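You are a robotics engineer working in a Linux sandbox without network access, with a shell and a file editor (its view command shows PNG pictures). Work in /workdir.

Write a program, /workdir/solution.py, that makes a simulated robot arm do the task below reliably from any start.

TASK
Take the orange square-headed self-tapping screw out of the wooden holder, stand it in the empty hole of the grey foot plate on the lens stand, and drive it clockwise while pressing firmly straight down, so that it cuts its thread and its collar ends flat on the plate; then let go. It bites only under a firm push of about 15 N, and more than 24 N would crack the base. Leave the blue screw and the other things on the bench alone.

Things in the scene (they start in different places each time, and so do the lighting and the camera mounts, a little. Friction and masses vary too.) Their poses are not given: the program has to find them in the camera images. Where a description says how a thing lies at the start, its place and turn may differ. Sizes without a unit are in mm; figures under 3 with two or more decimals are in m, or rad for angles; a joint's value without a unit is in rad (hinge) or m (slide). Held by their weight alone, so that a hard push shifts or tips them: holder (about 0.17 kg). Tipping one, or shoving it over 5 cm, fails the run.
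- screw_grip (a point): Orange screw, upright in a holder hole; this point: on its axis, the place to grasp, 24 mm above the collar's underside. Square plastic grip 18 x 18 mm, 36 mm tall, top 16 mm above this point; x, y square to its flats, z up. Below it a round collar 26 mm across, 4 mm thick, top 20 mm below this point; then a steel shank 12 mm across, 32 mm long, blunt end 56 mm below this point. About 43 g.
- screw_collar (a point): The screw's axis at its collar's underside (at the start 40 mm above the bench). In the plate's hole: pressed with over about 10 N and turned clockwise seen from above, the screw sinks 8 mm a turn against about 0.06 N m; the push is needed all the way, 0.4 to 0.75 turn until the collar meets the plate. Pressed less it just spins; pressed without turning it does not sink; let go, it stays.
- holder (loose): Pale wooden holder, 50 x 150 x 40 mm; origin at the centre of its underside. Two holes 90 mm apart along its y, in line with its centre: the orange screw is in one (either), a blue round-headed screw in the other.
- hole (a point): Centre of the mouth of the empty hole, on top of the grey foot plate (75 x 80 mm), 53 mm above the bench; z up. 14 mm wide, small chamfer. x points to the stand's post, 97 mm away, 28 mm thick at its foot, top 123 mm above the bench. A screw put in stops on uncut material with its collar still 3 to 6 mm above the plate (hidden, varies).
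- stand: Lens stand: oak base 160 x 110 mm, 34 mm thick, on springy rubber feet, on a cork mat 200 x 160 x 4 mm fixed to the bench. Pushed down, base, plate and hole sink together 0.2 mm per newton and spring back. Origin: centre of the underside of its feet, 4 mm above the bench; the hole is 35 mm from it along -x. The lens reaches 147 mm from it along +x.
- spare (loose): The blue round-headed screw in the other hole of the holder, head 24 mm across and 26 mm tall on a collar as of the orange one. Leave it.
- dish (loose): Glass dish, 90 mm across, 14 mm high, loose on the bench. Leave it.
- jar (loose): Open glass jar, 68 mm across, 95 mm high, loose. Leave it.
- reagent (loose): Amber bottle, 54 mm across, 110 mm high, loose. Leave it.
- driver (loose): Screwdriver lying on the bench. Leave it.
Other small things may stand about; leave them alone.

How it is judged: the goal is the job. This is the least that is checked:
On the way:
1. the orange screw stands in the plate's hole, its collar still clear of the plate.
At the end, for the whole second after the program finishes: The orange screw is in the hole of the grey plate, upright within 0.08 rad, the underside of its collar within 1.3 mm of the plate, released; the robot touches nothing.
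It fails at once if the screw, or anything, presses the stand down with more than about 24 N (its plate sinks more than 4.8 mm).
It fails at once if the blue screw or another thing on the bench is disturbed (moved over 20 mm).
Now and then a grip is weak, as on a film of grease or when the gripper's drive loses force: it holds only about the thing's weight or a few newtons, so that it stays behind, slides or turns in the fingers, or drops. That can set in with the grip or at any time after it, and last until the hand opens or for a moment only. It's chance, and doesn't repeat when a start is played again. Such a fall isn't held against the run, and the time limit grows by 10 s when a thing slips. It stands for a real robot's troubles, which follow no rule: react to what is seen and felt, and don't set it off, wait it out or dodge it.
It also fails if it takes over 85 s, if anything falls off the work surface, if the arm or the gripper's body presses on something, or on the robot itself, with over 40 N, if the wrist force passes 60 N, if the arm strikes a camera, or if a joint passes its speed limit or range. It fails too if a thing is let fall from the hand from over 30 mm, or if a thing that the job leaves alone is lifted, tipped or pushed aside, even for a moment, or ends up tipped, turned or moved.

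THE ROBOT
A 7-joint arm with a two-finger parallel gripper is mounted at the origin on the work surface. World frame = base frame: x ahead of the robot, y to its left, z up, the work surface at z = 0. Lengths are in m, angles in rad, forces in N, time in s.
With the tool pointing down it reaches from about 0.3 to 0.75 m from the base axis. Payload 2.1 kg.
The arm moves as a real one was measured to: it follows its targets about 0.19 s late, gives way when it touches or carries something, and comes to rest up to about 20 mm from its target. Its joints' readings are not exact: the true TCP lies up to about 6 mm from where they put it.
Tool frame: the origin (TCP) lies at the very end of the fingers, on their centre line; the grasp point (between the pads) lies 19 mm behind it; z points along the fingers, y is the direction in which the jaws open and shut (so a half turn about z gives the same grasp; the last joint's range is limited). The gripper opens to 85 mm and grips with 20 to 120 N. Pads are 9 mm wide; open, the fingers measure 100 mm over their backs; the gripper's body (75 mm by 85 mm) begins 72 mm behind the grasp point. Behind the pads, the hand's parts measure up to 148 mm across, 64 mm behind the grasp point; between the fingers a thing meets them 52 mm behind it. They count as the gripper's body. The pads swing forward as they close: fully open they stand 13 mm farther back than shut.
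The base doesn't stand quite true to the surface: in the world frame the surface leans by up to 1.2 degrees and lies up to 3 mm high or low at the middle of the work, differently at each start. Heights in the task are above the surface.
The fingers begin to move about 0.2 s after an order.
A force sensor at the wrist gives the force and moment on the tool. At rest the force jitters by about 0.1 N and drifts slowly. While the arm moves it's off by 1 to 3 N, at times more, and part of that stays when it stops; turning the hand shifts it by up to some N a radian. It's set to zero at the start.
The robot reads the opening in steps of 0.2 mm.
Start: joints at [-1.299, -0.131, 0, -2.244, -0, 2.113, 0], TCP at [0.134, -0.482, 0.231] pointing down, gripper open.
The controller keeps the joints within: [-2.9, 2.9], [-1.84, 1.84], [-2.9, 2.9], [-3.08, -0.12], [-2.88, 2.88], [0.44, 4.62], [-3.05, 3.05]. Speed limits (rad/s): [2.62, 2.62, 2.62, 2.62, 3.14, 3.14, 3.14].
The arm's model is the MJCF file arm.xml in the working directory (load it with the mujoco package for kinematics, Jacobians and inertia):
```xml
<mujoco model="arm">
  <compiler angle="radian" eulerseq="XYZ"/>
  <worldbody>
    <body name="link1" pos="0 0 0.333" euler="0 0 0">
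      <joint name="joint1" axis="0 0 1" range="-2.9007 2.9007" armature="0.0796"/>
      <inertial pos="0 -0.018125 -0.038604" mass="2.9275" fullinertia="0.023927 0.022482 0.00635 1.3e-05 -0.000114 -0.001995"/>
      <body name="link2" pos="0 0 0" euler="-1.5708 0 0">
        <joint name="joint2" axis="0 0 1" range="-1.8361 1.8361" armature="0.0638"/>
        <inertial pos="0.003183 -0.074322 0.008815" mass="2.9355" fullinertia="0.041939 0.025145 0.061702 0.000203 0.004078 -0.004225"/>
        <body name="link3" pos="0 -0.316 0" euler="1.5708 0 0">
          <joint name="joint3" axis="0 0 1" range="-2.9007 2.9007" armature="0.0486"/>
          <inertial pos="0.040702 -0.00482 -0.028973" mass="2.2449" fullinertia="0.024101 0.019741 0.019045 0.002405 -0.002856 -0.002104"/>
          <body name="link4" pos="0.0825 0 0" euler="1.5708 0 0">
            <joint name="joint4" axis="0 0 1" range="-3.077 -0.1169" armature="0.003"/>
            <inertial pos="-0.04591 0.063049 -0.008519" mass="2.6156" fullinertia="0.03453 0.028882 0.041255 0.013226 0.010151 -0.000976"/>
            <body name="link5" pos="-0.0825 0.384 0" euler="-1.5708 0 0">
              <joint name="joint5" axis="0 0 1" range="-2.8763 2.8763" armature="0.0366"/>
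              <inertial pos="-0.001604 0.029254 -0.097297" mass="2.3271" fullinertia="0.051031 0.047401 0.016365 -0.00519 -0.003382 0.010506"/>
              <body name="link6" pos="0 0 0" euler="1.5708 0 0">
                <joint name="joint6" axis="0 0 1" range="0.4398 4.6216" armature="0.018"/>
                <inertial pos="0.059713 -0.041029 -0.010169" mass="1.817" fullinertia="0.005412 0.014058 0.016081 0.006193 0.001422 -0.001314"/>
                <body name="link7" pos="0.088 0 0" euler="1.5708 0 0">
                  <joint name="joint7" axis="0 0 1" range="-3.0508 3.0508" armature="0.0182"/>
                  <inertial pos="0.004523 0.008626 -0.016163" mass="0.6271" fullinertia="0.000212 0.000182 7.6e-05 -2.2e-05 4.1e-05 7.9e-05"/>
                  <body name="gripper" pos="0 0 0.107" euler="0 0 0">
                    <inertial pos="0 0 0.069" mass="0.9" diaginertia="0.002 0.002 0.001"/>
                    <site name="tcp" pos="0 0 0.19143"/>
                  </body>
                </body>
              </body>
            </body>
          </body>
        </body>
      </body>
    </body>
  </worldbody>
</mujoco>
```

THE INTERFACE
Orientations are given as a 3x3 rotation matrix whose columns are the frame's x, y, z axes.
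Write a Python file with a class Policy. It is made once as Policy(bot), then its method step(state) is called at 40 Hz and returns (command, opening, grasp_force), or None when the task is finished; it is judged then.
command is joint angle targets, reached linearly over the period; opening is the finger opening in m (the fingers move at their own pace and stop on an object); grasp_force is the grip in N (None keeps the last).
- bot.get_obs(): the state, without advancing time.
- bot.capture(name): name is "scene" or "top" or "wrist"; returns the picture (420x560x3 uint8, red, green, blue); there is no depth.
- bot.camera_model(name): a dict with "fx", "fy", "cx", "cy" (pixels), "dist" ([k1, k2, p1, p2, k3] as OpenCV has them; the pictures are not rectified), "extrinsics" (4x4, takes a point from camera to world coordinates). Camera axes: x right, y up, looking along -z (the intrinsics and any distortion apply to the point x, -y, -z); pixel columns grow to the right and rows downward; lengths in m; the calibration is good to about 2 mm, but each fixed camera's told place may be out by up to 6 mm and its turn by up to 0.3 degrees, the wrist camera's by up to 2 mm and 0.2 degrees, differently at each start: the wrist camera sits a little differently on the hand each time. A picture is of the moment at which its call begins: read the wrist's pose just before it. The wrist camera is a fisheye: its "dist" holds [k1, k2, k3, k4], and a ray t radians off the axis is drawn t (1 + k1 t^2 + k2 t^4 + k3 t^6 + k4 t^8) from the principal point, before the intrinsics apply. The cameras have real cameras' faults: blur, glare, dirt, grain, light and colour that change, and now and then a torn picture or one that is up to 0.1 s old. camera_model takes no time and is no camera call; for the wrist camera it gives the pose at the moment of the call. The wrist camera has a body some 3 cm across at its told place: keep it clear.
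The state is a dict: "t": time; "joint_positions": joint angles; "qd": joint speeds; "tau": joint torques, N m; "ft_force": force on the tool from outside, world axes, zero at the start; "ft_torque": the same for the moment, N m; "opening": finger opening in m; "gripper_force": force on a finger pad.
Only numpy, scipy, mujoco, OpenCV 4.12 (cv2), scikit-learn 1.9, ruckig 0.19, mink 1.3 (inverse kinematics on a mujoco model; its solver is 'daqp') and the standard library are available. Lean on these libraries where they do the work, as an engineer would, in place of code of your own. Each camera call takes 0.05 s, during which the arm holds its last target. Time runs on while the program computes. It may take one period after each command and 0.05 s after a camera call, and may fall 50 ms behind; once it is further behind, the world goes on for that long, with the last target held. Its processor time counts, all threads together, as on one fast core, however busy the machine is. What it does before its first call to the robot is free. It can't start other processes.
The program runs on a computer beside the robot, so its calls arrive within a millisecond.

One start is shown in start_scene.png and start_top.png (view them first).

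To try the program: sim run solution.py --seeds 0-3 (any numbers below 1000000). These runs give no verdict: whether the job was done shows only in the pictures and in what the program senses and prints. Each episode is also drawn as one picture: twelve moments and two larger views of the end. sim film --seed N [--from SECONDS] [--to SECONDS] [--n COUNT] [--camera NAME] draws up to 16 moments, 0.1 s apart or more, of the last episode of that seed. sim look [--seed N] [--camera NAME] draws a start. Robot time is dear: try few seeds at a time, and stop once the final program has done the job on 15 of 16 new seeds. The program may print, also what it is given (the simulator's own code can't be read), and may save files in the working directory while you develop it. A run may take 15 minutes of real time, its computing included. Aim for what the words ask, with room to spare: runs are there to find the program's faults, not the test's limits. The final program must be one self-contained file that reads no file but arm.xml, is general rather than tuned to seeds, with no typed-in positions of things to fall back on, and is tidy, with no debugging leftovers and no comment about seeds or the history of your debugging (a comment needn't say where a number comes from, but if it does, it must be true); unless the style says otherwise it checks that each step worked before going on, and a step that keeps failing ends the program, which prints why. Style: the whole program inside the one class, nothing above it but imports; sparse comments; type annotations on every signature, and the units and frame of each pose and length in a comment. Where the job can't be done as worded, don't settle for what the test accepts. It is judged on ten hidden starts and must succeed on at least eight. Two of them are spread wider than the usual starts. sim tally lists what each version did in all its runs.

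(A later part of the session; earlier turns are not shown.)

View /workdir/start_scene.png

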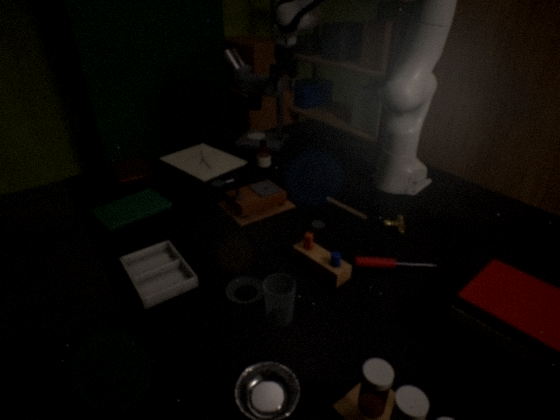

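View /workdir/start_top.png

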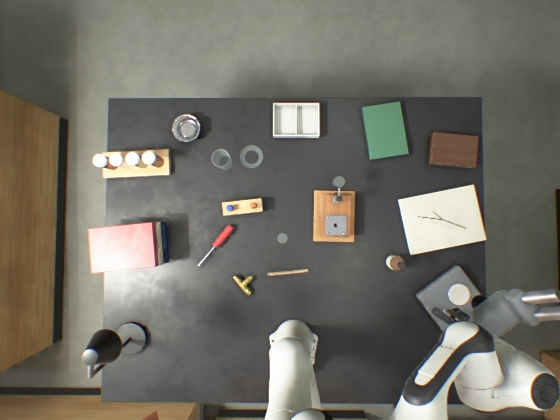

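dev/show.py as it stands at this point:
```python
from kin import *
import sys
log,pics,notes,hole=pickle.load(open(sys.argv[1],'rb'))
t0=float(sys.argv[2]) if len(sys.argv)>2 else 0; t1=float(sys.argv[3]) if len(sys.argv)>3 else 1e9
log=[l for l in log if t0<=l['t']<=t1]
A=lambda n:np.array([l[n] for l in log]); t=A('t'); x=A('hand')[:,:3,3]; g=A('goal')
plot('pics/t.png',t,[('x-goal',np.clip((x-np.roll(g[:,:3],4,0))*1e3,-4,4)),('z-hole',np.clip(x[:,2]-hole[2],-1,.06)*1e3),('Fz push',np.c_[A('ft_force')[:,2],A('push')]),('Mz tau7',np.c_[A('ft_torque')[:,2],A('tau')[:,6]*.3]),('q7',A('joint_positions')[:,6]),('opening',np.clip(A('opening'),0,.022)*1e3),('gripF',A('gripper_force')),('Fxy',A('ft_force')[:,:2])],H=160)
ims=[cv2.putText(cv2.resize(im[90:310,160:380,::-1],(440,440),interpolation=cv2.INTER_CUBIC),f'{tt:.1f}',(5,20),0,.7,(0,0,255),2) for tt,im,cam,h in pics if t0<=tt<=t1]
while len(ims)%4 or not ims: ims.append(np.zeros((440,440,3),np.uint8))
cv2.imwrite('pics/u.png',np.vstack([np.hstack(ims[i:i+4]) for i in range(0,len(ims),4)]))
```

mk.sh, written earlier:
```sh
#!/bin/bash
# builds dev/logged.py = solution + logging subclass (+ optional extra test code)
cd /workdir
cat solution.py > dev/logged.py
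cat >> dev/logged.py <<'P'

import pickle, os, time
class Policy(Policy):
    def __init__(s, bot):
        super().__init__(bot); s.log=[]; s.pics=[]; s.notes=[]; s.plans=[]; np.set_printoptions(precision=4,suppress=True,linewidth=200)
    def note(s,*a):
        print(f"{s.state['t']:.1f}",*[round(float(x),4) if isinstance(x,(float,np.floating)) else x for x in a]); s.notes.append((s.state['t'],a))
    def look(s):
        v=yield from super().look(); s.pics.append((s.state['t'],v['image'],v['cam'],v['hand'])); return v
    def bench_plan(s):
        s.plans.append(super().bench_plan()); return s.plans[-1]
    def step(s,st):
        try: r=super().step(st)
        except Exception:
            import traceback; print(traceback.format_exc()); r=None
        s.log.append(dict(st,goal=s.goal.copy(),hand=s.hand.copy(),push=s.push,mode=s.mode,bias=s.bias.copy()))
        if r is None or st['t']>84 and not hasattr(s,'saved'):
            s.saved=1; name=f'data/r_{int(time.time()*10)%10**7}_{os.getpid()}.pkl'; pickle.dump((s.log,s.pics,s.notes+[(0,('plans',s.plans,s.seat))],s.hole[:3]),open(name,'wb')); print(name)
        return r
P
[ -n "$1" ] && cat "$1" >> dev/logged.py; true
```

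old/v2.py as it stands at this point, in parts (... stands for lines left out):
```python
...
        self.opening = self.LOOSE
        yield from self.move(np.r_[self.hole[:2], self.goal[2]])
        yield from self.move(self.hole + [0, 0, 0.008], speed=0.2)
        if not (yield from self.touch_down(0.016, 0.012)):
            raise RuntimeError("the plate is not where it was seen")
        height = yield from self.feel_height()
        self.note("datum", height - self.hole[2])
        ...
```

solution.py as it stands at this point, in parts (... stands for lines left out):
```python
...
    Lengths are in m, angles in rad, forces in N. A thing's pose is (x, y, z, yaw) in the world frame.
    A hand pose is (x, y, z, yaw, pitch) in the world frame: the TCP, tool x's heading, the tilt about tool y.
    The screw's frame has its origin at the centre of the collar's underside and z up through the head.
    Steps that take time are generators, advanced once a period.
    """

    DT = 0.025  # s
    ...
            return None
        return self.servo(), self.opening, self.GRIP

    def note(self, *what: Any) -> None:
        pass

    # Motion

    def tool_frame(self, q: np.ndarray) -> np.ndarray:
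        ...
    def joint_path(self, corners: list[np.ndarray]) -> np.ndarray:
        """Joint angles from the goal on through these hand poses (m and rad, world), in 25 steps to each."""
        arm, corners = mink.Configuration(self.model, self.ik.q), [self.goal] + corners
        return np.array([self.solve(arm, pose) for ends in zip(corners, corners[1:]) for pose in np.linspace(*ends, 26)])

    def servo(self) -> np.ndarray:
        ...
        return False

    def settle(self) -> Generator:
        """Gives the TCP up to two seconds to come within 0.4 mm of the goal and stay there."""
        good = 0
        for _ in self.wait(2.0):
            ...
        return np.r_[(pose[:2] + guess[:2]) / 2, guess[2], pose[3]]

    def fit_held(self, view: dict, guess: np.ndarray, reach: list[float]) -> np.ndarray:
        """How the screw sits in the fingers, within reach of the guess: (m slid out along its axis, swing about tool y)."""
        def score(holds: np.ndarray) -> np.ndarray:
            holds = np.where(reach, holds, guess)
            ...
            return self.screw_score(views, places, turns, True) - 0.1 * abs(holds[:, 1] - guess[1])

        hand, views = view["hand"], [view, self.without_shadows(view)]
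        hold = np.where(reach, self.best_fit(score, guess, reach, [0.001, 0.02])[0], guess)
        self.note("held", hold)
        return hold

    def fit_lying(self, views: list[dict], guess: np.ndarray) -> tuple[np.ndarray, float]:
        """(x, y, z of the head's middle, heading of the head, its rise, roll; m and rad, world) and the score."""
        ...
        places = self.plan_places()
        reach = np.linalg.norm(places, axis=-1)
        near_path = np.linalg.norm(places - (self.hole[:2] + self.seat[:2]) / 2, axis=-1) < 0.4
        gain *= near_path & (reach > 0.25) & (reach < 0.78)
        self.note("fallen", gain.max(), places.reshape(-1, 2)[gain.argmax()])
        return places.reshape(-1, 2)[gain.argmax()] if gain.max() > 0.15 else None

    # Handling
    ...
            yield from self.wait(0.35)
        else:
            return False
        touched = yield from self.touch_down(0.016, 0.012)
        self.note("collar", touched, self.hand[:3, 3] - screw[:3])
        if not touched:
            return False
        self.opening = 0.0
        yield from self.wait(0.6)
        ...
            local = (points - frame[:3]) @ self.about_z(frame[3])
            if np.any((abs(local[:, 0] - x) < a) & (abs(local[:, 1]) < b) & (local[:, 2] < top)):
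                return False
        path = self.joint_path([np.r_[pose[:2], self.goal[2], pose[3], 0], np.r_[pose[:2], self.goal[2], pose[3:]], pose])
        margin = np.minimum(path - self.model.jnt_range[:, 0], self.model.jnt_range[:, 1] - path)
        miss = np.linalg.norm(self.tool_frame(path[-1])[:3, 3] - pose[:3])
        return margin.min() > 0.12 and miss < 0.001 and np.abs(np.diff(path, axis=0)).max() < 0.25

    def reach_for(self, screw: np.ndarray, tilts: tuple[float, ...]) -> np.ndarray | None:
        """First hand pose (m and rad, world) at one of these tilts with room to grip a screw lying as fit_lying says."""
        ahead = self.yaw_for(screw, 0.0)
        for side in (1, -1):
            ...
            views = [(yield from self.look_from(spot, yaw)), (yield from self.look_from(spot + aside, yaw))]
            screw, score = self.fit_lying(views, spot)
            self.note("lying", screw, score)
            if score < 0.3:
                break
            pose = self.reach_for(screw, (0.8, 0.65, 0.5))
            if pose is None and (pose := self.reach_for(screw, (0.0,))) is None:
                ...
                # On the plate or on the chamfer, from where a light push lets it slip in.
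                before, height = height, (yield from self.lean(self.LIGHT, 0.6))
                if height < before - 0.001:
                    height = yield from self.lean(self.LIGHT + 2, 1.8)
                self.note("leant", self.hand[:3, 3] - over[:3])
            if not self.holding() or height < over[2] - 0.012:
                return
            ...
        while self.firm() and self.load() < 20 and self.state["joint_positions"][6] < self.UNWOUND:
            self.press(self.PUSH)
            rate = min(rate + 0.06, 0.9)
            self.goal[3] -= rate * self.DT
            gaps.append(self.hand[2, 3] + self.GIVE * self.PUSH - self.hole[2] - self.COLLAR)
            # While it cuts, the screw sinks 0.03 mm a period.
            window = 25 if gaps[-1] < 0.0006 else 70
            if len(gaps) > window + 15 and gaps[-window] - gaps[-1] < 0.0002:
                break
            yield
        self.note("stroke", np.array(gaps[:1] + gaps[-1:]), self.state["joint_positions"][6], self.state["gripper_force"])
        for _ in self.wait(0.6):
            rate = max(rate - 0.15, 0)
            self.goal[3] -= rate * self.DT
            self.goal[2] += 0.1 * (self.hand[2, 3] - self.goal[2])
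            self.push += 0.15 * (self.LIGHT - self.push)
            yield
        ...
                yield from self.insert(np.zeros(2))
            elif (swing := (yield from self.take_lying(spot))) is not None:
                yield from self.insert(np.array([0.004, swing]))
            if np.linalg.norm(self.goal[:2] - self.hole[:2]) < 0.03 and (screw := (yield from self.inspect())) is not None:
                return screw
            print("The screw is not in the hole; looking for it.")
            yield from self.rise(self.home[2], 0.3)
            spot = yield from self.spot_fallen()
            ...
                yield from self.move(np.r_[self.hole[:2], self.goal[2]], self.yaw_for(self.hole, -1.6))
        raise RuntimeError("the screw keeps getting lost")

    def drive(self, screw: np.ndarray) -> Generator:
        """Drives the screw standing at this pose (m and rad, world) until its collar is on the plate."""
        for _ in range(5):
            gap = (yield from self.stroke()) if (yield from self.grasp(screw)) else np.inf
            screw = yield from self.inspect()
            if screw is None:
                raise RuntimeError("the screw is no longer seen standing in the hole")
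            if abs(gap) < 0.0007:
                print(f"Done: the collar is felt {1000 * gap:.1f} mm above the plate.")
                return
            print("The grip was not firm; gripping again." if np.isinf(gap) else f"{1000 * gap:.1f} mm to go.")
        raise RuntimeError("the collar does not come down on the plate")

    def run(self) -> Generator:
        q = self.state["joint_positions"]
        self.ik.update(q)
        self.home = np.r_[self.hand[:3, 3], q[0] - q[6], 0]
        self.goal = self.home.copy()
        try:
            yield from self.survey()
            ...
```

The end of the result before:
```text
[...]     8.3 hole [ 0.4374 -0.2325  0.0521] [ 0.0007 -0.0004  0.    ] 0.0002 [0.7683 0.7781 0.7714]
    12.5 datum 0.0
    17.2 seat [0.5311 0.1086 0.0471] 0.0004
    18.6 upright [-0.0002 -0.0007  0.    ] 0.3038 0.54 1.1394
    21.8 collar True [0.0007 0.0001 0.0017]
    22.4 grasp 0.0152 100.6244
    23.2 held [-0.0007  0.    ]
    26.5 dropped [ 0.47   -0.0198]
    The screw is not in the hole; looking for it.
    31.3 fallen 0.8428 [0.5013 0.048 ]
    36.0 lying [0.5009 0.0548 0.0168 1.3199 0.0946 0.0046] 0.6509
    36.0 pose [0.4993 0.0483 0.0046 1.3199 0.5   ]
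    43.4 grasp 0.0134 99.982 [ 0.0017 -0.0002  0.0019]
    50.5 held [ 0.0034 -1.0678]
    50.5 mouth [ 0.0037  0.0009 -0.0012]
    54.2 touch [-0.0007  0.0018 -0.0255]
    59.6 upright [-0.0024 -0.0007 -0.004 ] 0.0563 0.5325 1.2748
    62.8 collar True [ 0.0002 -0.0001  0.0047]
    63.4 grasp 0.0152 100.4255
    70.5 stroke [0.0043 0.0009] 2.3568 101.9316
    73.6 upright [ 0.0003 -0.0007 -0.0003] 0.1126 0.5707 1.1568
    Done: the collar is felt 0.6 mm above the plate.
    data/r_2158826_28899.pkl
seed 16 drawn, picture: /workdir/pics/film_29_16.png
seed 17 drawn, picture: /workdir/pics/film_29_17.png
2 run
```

```bash
cd /workdir; python dev/show.py data/r_2158826* 62 73.7; cp pics/t.png pics/t0.png; cat dev/drop.py > dev/drop2.py; cat >> dev/drop2.py <<'E'
    def reach_for(s, screw, tilts):
        if not hasattr(s,'forced'):
            s.forced=1; return None
        return super().reach_for(screw,tilts)
E
dev/mk.sh dev/drop2.py; sim run dev/logged.py --seeds 19; sim film --seed 17 --from 40 --to 58 --n 12
```

View /workdir/pics/t0.png

```text
seed 19: stopped at 85.00 s: out of time (85.0 s, 4.22 s of it while the program computed)
  peaks (forces smoothed over 0.04 s; joint_speed as a share of its limit): {'wrist_N': 7.15, 'joint_speed': 0.65}
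  printed:
    0.0 survey [ 0.5956 -0.0959  0.053  -0.3927] 0.8895 [0.5652 0.1364 0.04   1.1781] 0.9004
    8.8 hole [ 0.5978 -0.1087  0.0539] [-0.0006 -0.0013  0.    ] 0.0002 [0.6829 0.6715 0.6603]
    13.1 datum 0.0015
    17.5 seat [0.5684 0.1253 0.0469] 0.0002
    18.9 upright [-0.0005 -0.     -0.0022] -0.4108 0.5154 0.9425
    22.7 collar True [0.0006 0.0002 0.0013]
    23.3 grasp 0.0152 100.4598
    24.1 held [-0.0014  0.    ]
    29.0 dropped [0.47   0.0495]
    The screw is not in the hole; looking for it.
    33.9 fallen 1.0236 [ 0.5022 -0.0248]
    38.5 lying [ 0.5028 -0.0232  0.0156 -1.2833  0.0014  0.1784] 0.592
    38.5 pose [ 0.5028 -0.0232  0.0066 -1.2833  0.    ]
    44.9 grasp 0.0126 100.566 [-0.0003  0.      0.0002]
    46.0 clear [ 0.4142 -0.0888] 0.1007
    54.3 lying [ 0.4313 -0.0941  0.0182 -0.2075  0.035   0.1028] 0.6325
    54.3 pose [ 0.4215 -0.0921  0.0084 -0.2075  0.8   ]
    61.6 grasp 0.0169 22.0955 [-0.0004  0.      0.0001]
    67.6 lying [ 0.4311 -0.0931  0.0167 -0.2232  0.0321  0.152 ] 0.6406
    67.6 pose [ 0.4213 -0.0908  0.0069 -0.2232  0.8   ]
    74.9 grasp 0.0131 99.6213 [-0.0003  0.0004 -0.0001]
    81.5 held [ 0.003  -0.7384]
    81.5 mouth [ 0.0021 -0.     -0.0005]
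    data/r_2159990_2944.pkl
    84.4 touch [ 0.0007  0.0025 -0.0212]
seed 19 drawn, picture: /workdir/pics/film_30_19.png
1 run
picture: /workdir/pics/part_1_17.png
```

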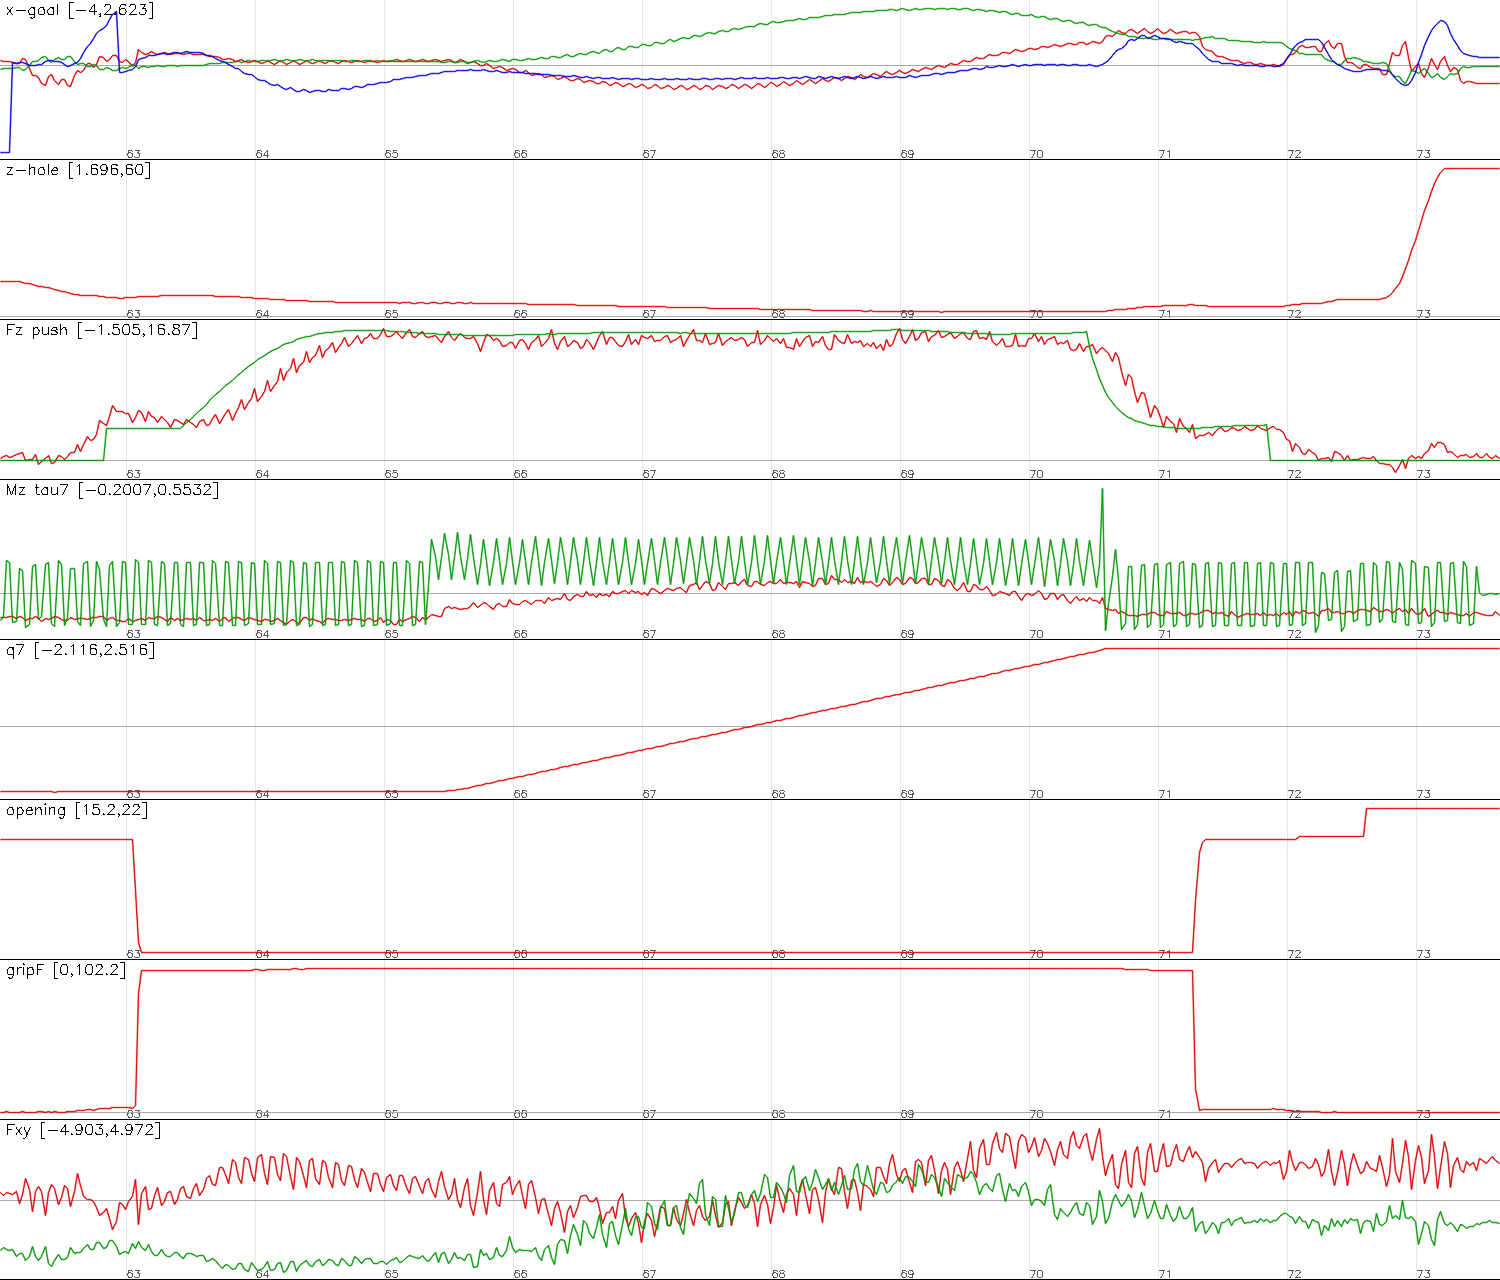

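```bash
cd /workdir; python - <<'E'
import re
s=open('solution.py').read()
def rep(a,b):
    global s
    assert a in s,a
    s=s.replace(a,b)
def between(a,b,new):
    global s
    i=s.index(a); j=s.index(b,i) if b else len(s); s=s[:i]+new+s[j:]
rep('''            self.goal[3] -= rate * self.DT
            gaps.append(''','''            self.goal[3] -= rate * self.DT
            yield
            gaps.append(''')
rep("                break\n            yield\n        self.note(\"stroke\"","                break\n        self.note(\"stroke\"")
between("    def drive","    def run",'''    def drive(self, screw: np.ndarray) -> Generator:
        """Drives the screw standing at this pose (m and rad, world) until its collar is on the plate."""
        gap = np.inf  # m between the collar and the plate
        for _ in range(5):
            before, firm = gap, (yield from self.grasp(screw))
            if firm:
                gap = yield from self.stroke()
            screw = yield from self.inspect()
            if screw is None:
                raise RuntimeError("the screw is no longer seen standing in the hole")
            # A small remainder that a fresh stroke does not reduce is error in the feeling.
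            if firm and (abs(gap) < 0.0005 or (abs(gap) < 0.0009 and gap > before - 0.0003)):
                print(f"Done: the gap felt between collar and plate is {1000 * gap:.1f} mm.")
                return
            print(f"{1000 * gap:.1f} mm to go." if firm else "The grip on the standing screw was not firm.")
        raise RuntimeError("the collar does not come down on the plate")

''')
rep("if gain.max() > 0.15 else None","if gain.max() > 0.2 else None")
rep('''        gain *= near_path & (reach > 0.25) & (reach < 0.78)
''','''        gain *= near_path & (reach > 0.25) & (reach < 0.78) & (np.linalg.norm(places - self.seat[:2], axis=-1) > 0.02)
''')
rep("            if score < 0.3:\n                break","            if score < 0.42:\n                break")
rep('''            if np.linalg.norm(self.goal[:2] - self.hole[:2]) < 0.03 and (screw := (yield from self.inspect())) is not None:
                return screw
''','''            if np.linalg.norm(self.goal[:2] - self.hole[:2]) < 0.03:
                screw = yield from self.inspect()
                if screw is not None:
                    return screw
''')
rep('''        hold = np.where(reach, self.best_fit(score, guess, reach, [0.001, 0.02])[0], guess)
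        self.note("held", hold)
        return hold
''','''        return np.where(reach, self.best_fit(score, guess, reach, [0.001, 0.02])[0], guess)
''')
rep('''        touched = yield from self.touch_down(0.016, 0.012)
        self.note("collar", touched, self.hand[:3, 3] - screw[:3])
        if not touched:
''','''        if not (yield from self.touch_down(0.016, 0.012)):
''')
rep('''"""How the screw sits in the fingers, within reach of the guess: (m slid out along its axis, swing about tool y)."""''','''"""The hold, within reach of the guess: (m the screw has slid out along its axis, its swing about tool y)."""''')
rep('''"""First hand pose (m and rad, world) at one of these tilts with room to grip a screw lying as fit_lying says."""''','''"""Hand pose (m and rad, world) at the first tilt with room to grip a screw lying as fit_lying says."""''')
rep('''        return np.array([self.solve(arm, pose) for ends in zip(corners, corners[1:]) for pose in np.linspace(*ends, 26)])''','''        legs = [np.linspace(start, end, 26) for start, end in zip(corners, corners[1:])]
        return np.array([self.solve(arm, pose) for pose in np.vstack(legs)])''')
rep('''        path = self.joint_path([np.r_[pose[:2], self.goal[2], pose[3], 0], np.r_[pose[:2], self.goal[2], pose[3:]], pose])''','''        above = np.r_[pose[:2], self.goal[2], pose[3]]  # m and rad, world
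        path = self.joint_path([np.r_[above, 0], np.r_[above, pose[4]], pose])''')
rep('''                    height = yield from self.lean(self.LIGHT + 2, 1.8)
''','''                    height = yield from self.lean(self.LIGHT + 2, 1.8)
''')
rep('''        """Gives the TCP up to two''','''        """Gives the TCP up to two''')
rep('''    Steps that take time are generators, advanced once a period.
''','''    Unless noted, every other place, height and offset is in m in the world frame.
    Steps that take time are generators, advanced once a period.
''')
open('dev/src_with_notes.py','w').write(s)
s=s.replace('''    def note(self, *what: Any) -> None:
        pass

''','')
s=re.sub(r'^ *self\.note\(.*\n','',s,flags=re.M)
open('solution.py','w').write(s)
E
awk 'length>120{print FNR": "length}' solution.py; grep -n note solution.py; wc -l solution.py; sed -n '/# Finding things/,$p' solution.py
```

View /workdir/pics/part_1_17.png

```text
19:    Unless noted, every other place, height and offset is in m in the world frame.
851 solution.py
    # Finding things

    def survey(self) -> Generator:
        """Sets the rough poses of the hole and of the screw's seat from the top camera."""
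        stand = [(0.035, 0.096, 0.077, (165, 115, 75)), (0, 0.0375, 0.04, (140, 145, 150)),
                 (0, 0.007, 0, (40, 30, 25)), (0.097, 0.014, 0, (110, 110, 110))]
        holder = [(0.045, 0.075, 0.025, (215, 185, 135)), (0, 0.012, 0, (210, 115, 60)),
                  (0.09, 0.012, 0, (65, 80, 170))]
        for _ in range(3):
            self.first_plan = self.bench_plan()
            self.hole, stand_match = self.find_in_plan(self.first_plan, stand, self.PLATE_Z)
            self.seat, holder_match = self.find_in_plan(self.first_plan, holder, self.HOLDER_Z)
            if min(stand_match, holder_match) > 0.5:
                return
            yield from self.wait(0.5)
        raise RuntimeError("the top camera does not show the stand and the holder")

    def measure_hole(self) -> Generator:
        """Finds the hole closely; views half a turn apart also show where the camera sits on the hand."""
        yaw = self.yaw_for(self.hole, -2.45)
        yield from self.move(np.r_[0.75 * self.hole[:2] + 0.25 * self.goal[:2], 0.19], yaw - np.pi)
        for attempt in range(3):
            views, poses, scores, guess = [], [], [], self.hole
            for heading, aside in ((yaw - np.pi, 0.0), (yaw, 0.0), (yaw, 0.07)):
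                views.append((yield from self.look_from(guess[:2] + [0, aside + 0.012 * attempt], heading)))
                pose, score = self.fit_outline(views[-1], self.plate_edges, guess, 0.008 if poses else 0.032)
                poses.append(pose)
                scores.append(score)
                guess = np.r_[pose[:2], guess[2], pose[3]]
            centre, shift, miss = self.triangulate(views, poses, 0.002)
            if min(scores) > 0.4 and miss < 0.001 and np.linalg.norm(shift) < 0.005:
                self.cam_shift, self.top_shift = shift, centre - self.hole[:3]
                self.hole[:3], self.hole[3] = centre, guess[3]
                self.seat[:3] += self.top_shift
                return
        raise RuntimeError("the wrist views of the plate do not agree")

    def touch_plate(self) -> Generator:
        """Takes the plate's height with the fingertips, which also sets the wrist camera's height on the hand."""
        self.opening = self.LOOSE
        yield from self.move(np.r_[self.hole[:2], self.goal[2]])
        yield from self.move(self.hole[:3] + [0, 0, 0.009], speed=0.2)
        if not (yield from self.touch_down(0.018, 0.012)):
            raise RuntimeError("the plate is not where it was seen")
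        height = yield from self.lean(self.LIGHT, 0.8)
        self.cam_shift[2] = self.hole[2] - height
        self.hole[2] = height
        yield from self.rise(height - self.PLATE_Z + self.LOOK_Z, 0.25)

    def measure_screw(self) -> Generator:
        """Pose (m and rad, world) of the screw in the holder."""
        self.opening = self.OPEN
        outline = self.rectangle(0.075, 0.025, 0.045)
        middle = self.seat[:3] + 0.045 * self.about_z(self.seat[3])[:, 0]
        for last_joint in (-1.6, -2.2, -1.0):
            yaw = self.yaw_for(self.seat, last_joint)
            views, poses = [], []
            for side in (-0.07, 0.07):
                views.append((yield from self.look_from(middle + side * self.attitude(yaw)[:, 1], yaw)))
                poses.append(self.fit_outline(views[-1], outline, self.seat, 0.024)[0])
            seat, _, miss = self.triangulate(views, poses, 0.0002)
            if miss > 0.0015 or abs(seat[2] - self.seat[2]) > 0.02:
                continue
            self.seat = np.r_[seat, poses[0][3]]
            yield from self.move(seat + [0, 0, 0.085])
            screw = self.fit_upright(views + [(yield from self.look())], seat)
            if screw is not None:
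                return screw
            self.seat += np.r_[0.09 * self.about_z(self.seat[3])[:, 0], np.pi]  # try the other hole
            yield from self.rise(self.hole[2] - self.PLATE_Z + self.LOOK_Z)
        raise RuntimeError("the orange screw is not to be seen in the holder")

    def inspect(self) -> Generator:
        """Lets go and looks into the plate's hole; the screw's pose (m and rad, world) if it stands there."""
        yield from self.let_go(self.hole[2] + 0.06)
        yaw = self.goal[3]
        if abs(self.goal[4]) > 0.3:
            yield from self.move(self.hole[:3] + [0, 0, 0.09], pitch=0.0)
            yaw = self.yaw_for(self.hole, -1.6)
        for z in (0.06, 0.08):  # m above the plate
            yield from self.move(self.hole[:3] + [0, 0, z], yaw, 0.0)
            screw = self.fit_upright([(yield from self.look())], self.hole[:3] + [0, 0, 0.003])
            if screw is not None:
                return np.r_[self.hole[:2], screw[2:]]
        return None

    def spot_fallen(self) -> Generator:
        """Where (m, world) the top camera shows more orange than at the start, if anywhere."""
        yield from self.move(self.home[:3], *self.home[3:], speed=0.5)
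        self.mode = "calm"
        yield from self.wait(0.3)
        gain = (self.bench_plan() - self.first_plan)[..., :2].sum(-1)
        self.mode = "track"
        gain = cv2.GaussianBlur(gain, (0, 0), 1.8) - cv2.GaussianBlur(gain, (0, 0), 8)
        places = self.plan_places()
        reach = np.linalg.norm(places, axis=-1)
        near_path = np.linalg.norm(places - (self.hole[:2] + self.seat[:2]) / 2, axis=-1) < 0.4
        gain *= near_path & (reach > 0.25) & (reach < 0.78) & (np.linalg.norm(places - self.seat[:2], axis=-1) > 0.02)
        return places.reshape(-1, 2)[gain.argmax()] if gain.max() > 0.2 else None

    # Handling

    def holding(self) -> bool:
        return 0.01 < self.state["opening"] < 0.027

    def firm(self) -> bool:
        """Whether the pads press hard on two flats of the head."""
        return self.state["gripper_force"] > 0.6 * self.GRIP and 0.01 < self.state["opening"] < 0.0175

    def grasp(self, screw: np.ndarray) -> Generator:
        """Grips a screw standing at this pose (m and rad, world), wrist wound back; returns whether it is firm.

        The fingertips end up on the collar, so that a push cannot make them slide down and strike it.
        """
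        wound = self.yaw_for(screw, self.WOUND)
        yaw = wound - (wound - screw[3]) % (np.pi / 2)
        self.opening = self.WIDE
        yield from self.move(screw[:3] + [0, 0, 0.052], yaw)
        for nudge in (0.0, -0.27, 0.27):
            yield from self.move(screw[:3] + [0, 0, self.COLLAR + 0.007], yaw + nudge, speed=0.1)
            self.opening = self.LOOSE
            yield from self.wait(0.45)
            # Pads that touch already are not square to the flats.
            if self.state["gripper_force"] < 5:
                break
            self.opening = self.WIDE
            yield from self.wait(0.35)
        else:
            return False
        if not (yield from self.touch_down(0.016, 0.012)):
            return False
        self.opening = 0.0
        yield from self.wait(0.6)
        return self.firm()

    def take_from_holder(self) -> Generator:
        for _ in range(4):
            screw = yield from self.measure_screw()
            if (yield from self.grasp(screw)):
                # With the shank still in its hole, see that the screw has come along.
                yield from self.rise(self.goal[2] + 0.02, 0.06)
                slide, _ = self.fit_held((yield from self.look()), np.array([0.009, 0]), [0.012, 0])
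                if self.firm() and slide < 0.008:
                    return
                yield from self.touch_down(0.02, 0.025)
            print("The grip in the holder was not sound; trying again.")
            yield from self.let_go(self.hole[2] - self.PLATE_Z + self.LOOK_Z)
        raise RuntimeError("the screw cannot be taken from the holder")

    def has_room(self, pose: np.ndarray) -> bool:
        """Whether the arm can tilt to this hand pose (m and rad, world) clear of the stand and the holder."""
        # Half sizes of the hand along tool x and y at distances behind the TCP, m.
        behind = np.arange(0, 0.2, 0.008)
        sizes = [np.interp(behind, [0, 0.04, 0.08, 0.09, 0.15, 0.16], halves) for halves in
                 ([0.005, 0.012, 0.02, 0.04, 0.045, 0.082], [0.028, 0.042, 0.07, 0.07, 0.045, 0.045])]
        skin = np.vstack([np.c_[u * sizes[0], v * sizes[1], -behind] for u in (-1, 0, 1) for v in (-1, 0, 1)])
        points = skin @ self.attitude(*pose[3:]).T + pose[:3]
        # Blocks as (frame, x, half length, half width, top), m in that frame.
        for frame, x, a, b, top in ((self.hole, 0.035, 0.08, 0.055, -0.015), (self.hole, 0, 0.038, 0.04, 0),
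                                    (self.hole, 0.132, 0.05, 0.025, 0.07), (self.seat, 0.045, 0.075, 0.025, 0),
                                    (self.seat, 0.09, 0.016, 0.016, 0.03)):
            local = (points - frame[:3]) @ self.about_z(frame[3])
            if np.any((abs(local[:, 0] - x) < a) & (abs(local[:, 1]) < b) & (local[:, 2] < top)):
                return False
        above = np.r_[pose[:2], self.goal[2], pose[3]]  # m and rad, world
        path = self.joint_path([np.r_[above, 0], np.r_[above, pose[4]], pose])
        margin = np.minimum(path - self.model.jnt_range[:, 0], self.model.jnt_range[:, 1] - path)
        miss = np.linalg.norm(self.tool_frame(path[-1])[:3, 3] - pose[:3])
        return margin.min() > 0.12 and miss < 0.001 and np.abs(np.diff(path, axis=0)).max() < 0.25

    def reach_for(self, screw: np.ndarray, tilts: tuple[float, ...]) -> np.ndarray | None:
        """Hand pose (m and rad, world) at the first tilt with room to grip a screw lying as fit_lying says."""
        ahead = self.yaw_for(screw, 0.0)
        for side in (1, -1):
            yaw = ahead + (screw[3] + np.pi * (side < 0) - ahead + np.pi) % (2 * np.pi) - np.pi
            for tilt in tilts:
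                depth = self.PIVOT if tilt else 0.009  # m past the screw's axis, short of the bench
                pose = np.r_[screw[:3] + depth * self.attitude(yaw, side * tilt)[:, 2], yaw, side * tilt]
                if self.has_room(pose):
                    return pose
        return None

    def pinch(self, pose: np.ndarray) -> Generator:
        """Comes down to this hand pose (m and rad, world), grips and lifts; returns whether the grip was firm."""
        self.opening = self.WIDE
        yield from self.move(np.r_[pose[:2], self.goal[2]], pose[3])
        yield from self.move(self.goal[:3], pitch=pose[4])
        yield from self.wait(0.2)
        self.tare = self.lift
        blocked = yield from self.move(pose[:3] + [0, 0, 0.015], speed=0.12, until=lambda: self.load() > 5)
        if blocked or ((yield from self.touch_down(0.015, 0.025)) and self.hand[2, 3] > pose[2] + 0.005):
            yield from self.rise(self.goal[2] + 0.05)
            raise RuntimeError("something is in the way of the fallen screw")
        yield from self.rise(self.goal[2] + 0.002 * (self.mode == "soft"))
        self.opening, self.mode = 0.0, "soft"
        yield from self.wait(0.8)
        firm = self.firm()
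        if not firm:
            yield from self.let_go(self.goal[2])
        yield from self.rise(self.hole[2] - self.PLATE_Z + self.CARRY_Z, 0.3)
        yield from self.move(self.goal[:3], pitch=0.0)
        return firm

    def lay_clear(self, turn: float) -> Generator:
        """Lays the screw, held level with its head at this angle to tool x, on bare bench; returns where (m, world)."""
        smooth = cv2.GaussianBlur(self.first_plan, (0, 0), 1.0)
        change = cv2.morphologyEx(smooth, cv2.MORPH_GRADIENT, np.ones((3, 3)))
        busy = (change.sum(-1) > 0.2) | (change[..., 2] > 0.04)
        room = cv2.distanceTransform(np.uint8(~busy), cv2.DIST_L2, 5) * self.CELL
        places = self.plan_places()
        away = np.linalg.norm(places - (self.hole[:2] + self.seat[:2]) / 2, axis=-1)
        merit = np.where((away < 0.2) & (abs(np.linalg.norm(places, axis=-1) - 0.46) < 0.08), room - 0.1 * away, -1)
        best = np.unravel_index(merit.argmax(), merit.shape)
        place = np.r_[places[best], (self.hole[2] - self.PLATE_Z + self.seat[2] - self.HOLDER_Z) / 2 + 0.013]
        for heading in self.yaw_for(place, 0.0) + np.array([0, 0.6, -0.6, 1.3, -1.3, 2.0, -2.0]):
            yaw = heading - turn * (1 if heading > self.yaw_for(place, 0.0) else -1)
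            last_joint = self.yaw_for(place, 0.0) - yaw
            if room[best] > 0.038 and abs(last_joint) < 2.8 and self.has_room(np.r_[place, heading, 0.65]):
                # The collar, not the head's middle, goes to the middle of the bare patch.
                place[:2] += 0.018 * self.about_z(heading)[:2, 0]
                yield from self.move(np.r_[place[:2], self.goal[2]], yaw)
                yield from self.move(place + [0, 0, 0.006], speed=0.25)
                yield from self.touch_down(0.025, 0.025)
                yield from self.let_go(self.hole[2] - self.PLATE_Z + self.LOOK_Z)
                return place[:2]
        raise RuntimeError("there is no bare patch of bench to lay the screw on")

    def take_lying(self, spot: np.ndarray) -> Generator:
        """Picks the screw up aslant from near spot (m, world); returns its swing in the fingers, if gripped."""
        yield from self.move(np.r_[0.75 * spot + 0.25 * self.goal[:2], 0.19], self.yaw_for(spot, 0.0), speed=0.5)
        for _ in range(3):
            self.opening = self.OPEN
            yaw = self.yaw_for(spot, 0.0)
            aside = 0.07 * self.attitude(yaw)[:2, 1]
            views = [(yield from self.look_from(spot, yaw)), (yield from self.look_from(spot + aside, yaw))]
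            screw, score = self.fit_lying(views, spot)
            if score < 0.42:
                break
            pose = self.reach_for(screw, (0.8, 0.65, 0.5))
            if pose is None and (pose := self.reach_for(screw, (0.0,))) is None:
                raise RuntimeError("the screw has fallen where the hand has no room to pick it up")
            if not (yield from self.pinch(pose)):
                spot = screw[:2]
            elif pose[4]:
                return pose[4] - np.sign(pose[4]) * (np.pi / 2 - screw[4])
            else:
                spot = yield from self.lay_clear(np.pi * (np.cos(pose[3] - screw[3]) < 0))
        return None

    def standing_pose(self, tip: np.ndarray, yaw: float, hold: np.ndarray) -> np.ndarray:
        """Hand pose (m and rad, world) that has a screw so held upright with its tip at tip (m, world)."""
        pivot = tip + [0, 0, self.PIVOT + self.COLLAR + self.SHANK + hold[0]]
        return np.r_[pivot + self.PIVOT * self.attitude(yaw, hold[1])[:, 2], yaw, hold[1]]

    def carry(self, hold: np.ndarray) -> Generator:
        """Brings the screw (held as fit_held says) upright over the hole, unless it is lost on the way."""
        yield from self.rise(self.hole[2] - self.PLATE_Z + self.CARRY_Z, 0.2)
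        yaw = self.yaw_for(self.hole, self.WOUND + 0.25)
        if hold[1]:
            for lean in (1.7, 2.0, 1.4, 2.4, 3.0):  # rad from the post
                yaw = self.hole[3] + lean - np.pi * (hold[1] < 0)
                if self.has_room(self.standing_pose(self.hole[:3] - [0, 0, 0.028], yaw, hold)):
                    break
            else:
                raise RuntimeError("the tilted hand has no room over the plate")
        pose = self.standing_pose(self.hole[:3] + [0, 0, 0.03], yaw, hold)
        self.mode = "calm"
        yield from self.move(np.r_[pose[:2], self.goal[2]], yaw, speed=0.4)
        self.mode = "track"
        if self.holding():
            yield from self.move(self.goal[:3], pitch=pose[4])
            yield from self.move(pose[:3], speed=0.2)

    def insert(self, hold: np.ndarray) -> Generator:
        """Feels for the hole with the screw (held as fit_held says) until it is in, or lost."""
        yield from self.carry(hold)
        if not self.holding():
            return
        view, mouth, yaw, aslant = (yield from self.look()), self.hole[:3], self.goal[3], bool(hold[1])
        if aslant:
            # The joints' errors change with the tilt, so the hole is moved onto the new line of sight.
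            hold = self.fit_held(view, hold, [0.008, 0.2])
            seen = self.fit_outline(view, self.plate_edges, self.hole, 0.008)[0][:3]
            ray = seen - view["cam"]["extrinsics"][:3, 3]
            mouth = seen + ray * ((mouth - seen) @ ray) / (ray @ ray)
        else:
            hold = self.fit_held(view, np.array([0.012, 0]), [0.014, 0])
        search = [(0, 0), (1, 0), (-1, 0), (2, 0), (-2, 0), (0, 1), (0, -1), (3, 0), (-3, 0), (1, 1), (-1, -1)]
        for attempt, offset in enumerate([(0, 0)] * (not aslant) + search):
            over = self.standing_pose(mouth + self.about_z(yaw)[:, :2] @ offset * 0.0022, yaw, hold)
            yield from self.move(over[:3] + [0, 0, 0.005 if attempt else 0.009], pitch=over[4], speed=0.1)
            yield from self.touch_down(0.046, 0.022)
            height = self.height()
            if height > over[2] - 0.02:
                # On the plate or on the chamfer, from where a light push lets it slip in.
                before, height = height, (yield from self.lean(self.LIGHT, 0.6))
                if height < before - 0.001:
                    height = yield from self.lean(self.LIGHT + 2, 1.8)
            if not self.holding() or height < over[2] - 0.012:
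                return
            yield from self.rise(self.hand[2, 3] + 0.005)
            if attempt == 0 and not aslant:
                hold = self.fit_held((yield from self.look()), hold + [height - over[2], 0], [0, 0.3])
        raise RuntimeError("the shank does not find the hole")

    def stroke(self) -> Generator:
        """Presses and turns clockwise until the collar is down, the grip fails or the wrist runs out.

        Returns the gap (m) then felt between the collar and the plate.
        """
        yield from self.lean(self.PUSH, 1.8)
        rate = 0.0  # rad/s
        gaps: list[float] = []
        while self.firm() and self.load() < 20 and self.state["joint_positions"][6] < self.UNWOUND:
            self.press(self.PUSH)
            rate = min(rate + 0.06, 0.9)
            self.goal[3] -= rate * self.DT
            yield
            gaps.append(self.hand[2, 3] + self.GIVE * self.PUSH - self.hole[2] - self.COLLAR)
            # While it cuts, the screw sinks 0.03 mm a period.
            window = 25 if gaps[-1] < 0.0006 else 70
            if len(gaps) > window + 15 and gaps[-window] - gaps[-1] < 0.0002:
                break
        for _ in self.wait(0.6):
            rate = max(rate - 0.15, 0)
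            self.goal[3] -= rate * self.DT
            self.goal[2] += 0.1 * (self.hand[2, 3] - self.goal[2])
            self.push += 0.15 * (self.LIGHT - self.push)
            yield
        self.opening = self.LOOSE
        return (yield from self.lean(self.LIGHT, 0.8)) - self.hole[2] - self.COLLAR

    # The job

    def stand_screw(self) -> Generator:
        """Gets the screw to stand in the plate's hole; returns its pose (m and rad, world)."""
        spot = None  # m, world: where it lies, unless it is in the holder
        for _ in range(4):
            if spot is None:
                yield from self.take_from_holder()
                yield from self.insert(np.zeros(2))
            elif (swing := (yield from self.take_lying(spot))) is not None:
                yield from self.insert(np.array([0.004, swing]))
            if np.linalg.norm(self.goal[:2] - self.hole[:2]) < 0.03:
                screw = yield from self.inspect()
                if screw is not None:
                    return screw
            print("The screw is not in the hole; looking for it.")
            yield from self.rise(self.home[2], 0.3)
            spot = yield from self.spot_fallen()
            if spot is None:
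                yield from self.move(np.r_[self.hole[:2], self.goal[2]], self.yaw_for(self.hole, -1.6))
        raise RuntimeError("the screw keeps getting lost")

    def drive(self, screw: np.ndarray) -> Generator:
        """Drives the screw standing at this pose (m and rad, world) until its collar is on the plate."""
        gap = np.inf  # m between the collar and the plate
        for _ in range(5):
            before, firm = gap, (yield from self.grasp(screw))
            if firm:
                gap = yield from self.stroke()
            screw = yield from self.inspect()
            if screw is None:
                raise RuntimeError("the screw is no longer seen standing in the hole")
            # A small remainder that a fresh stroke does not reduce is error in the feeling.
            if firm and (abs(gap) < 0.0005 or (abs(gap) < 0.0009 and gap > before - 0.0003)):
                print(f"Done: the gap felt between collar and plate is {1000 * gap:.1f} mm.")
                return
            print(f"{1000 * gap:.1f} mm to go." if firm else "The grip on the standing screw was not firm.")
        raise RuntimeError("the collar does not come down on the plate")

    def run(self) -> Generator:
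        q = self.state["joint_positions"]
        self.ik.update(q)
        self.home = np.r_[self.hand[:3, 3], q[0] - q[6], 0]
        self.goal = self.home.copy()
        try:
            yield from self.survey()
            yield from self.measure_hole()
            yield from self.touch_plate()
            screw = yield from self.stand_screw()
            yield from self.drive(screw)
        except RuntimeError as why:
            print(f"Stopped: {why}.")
        self.push, self.mode = 0.0, "calm"
        yield from self.wait(0.2)
```

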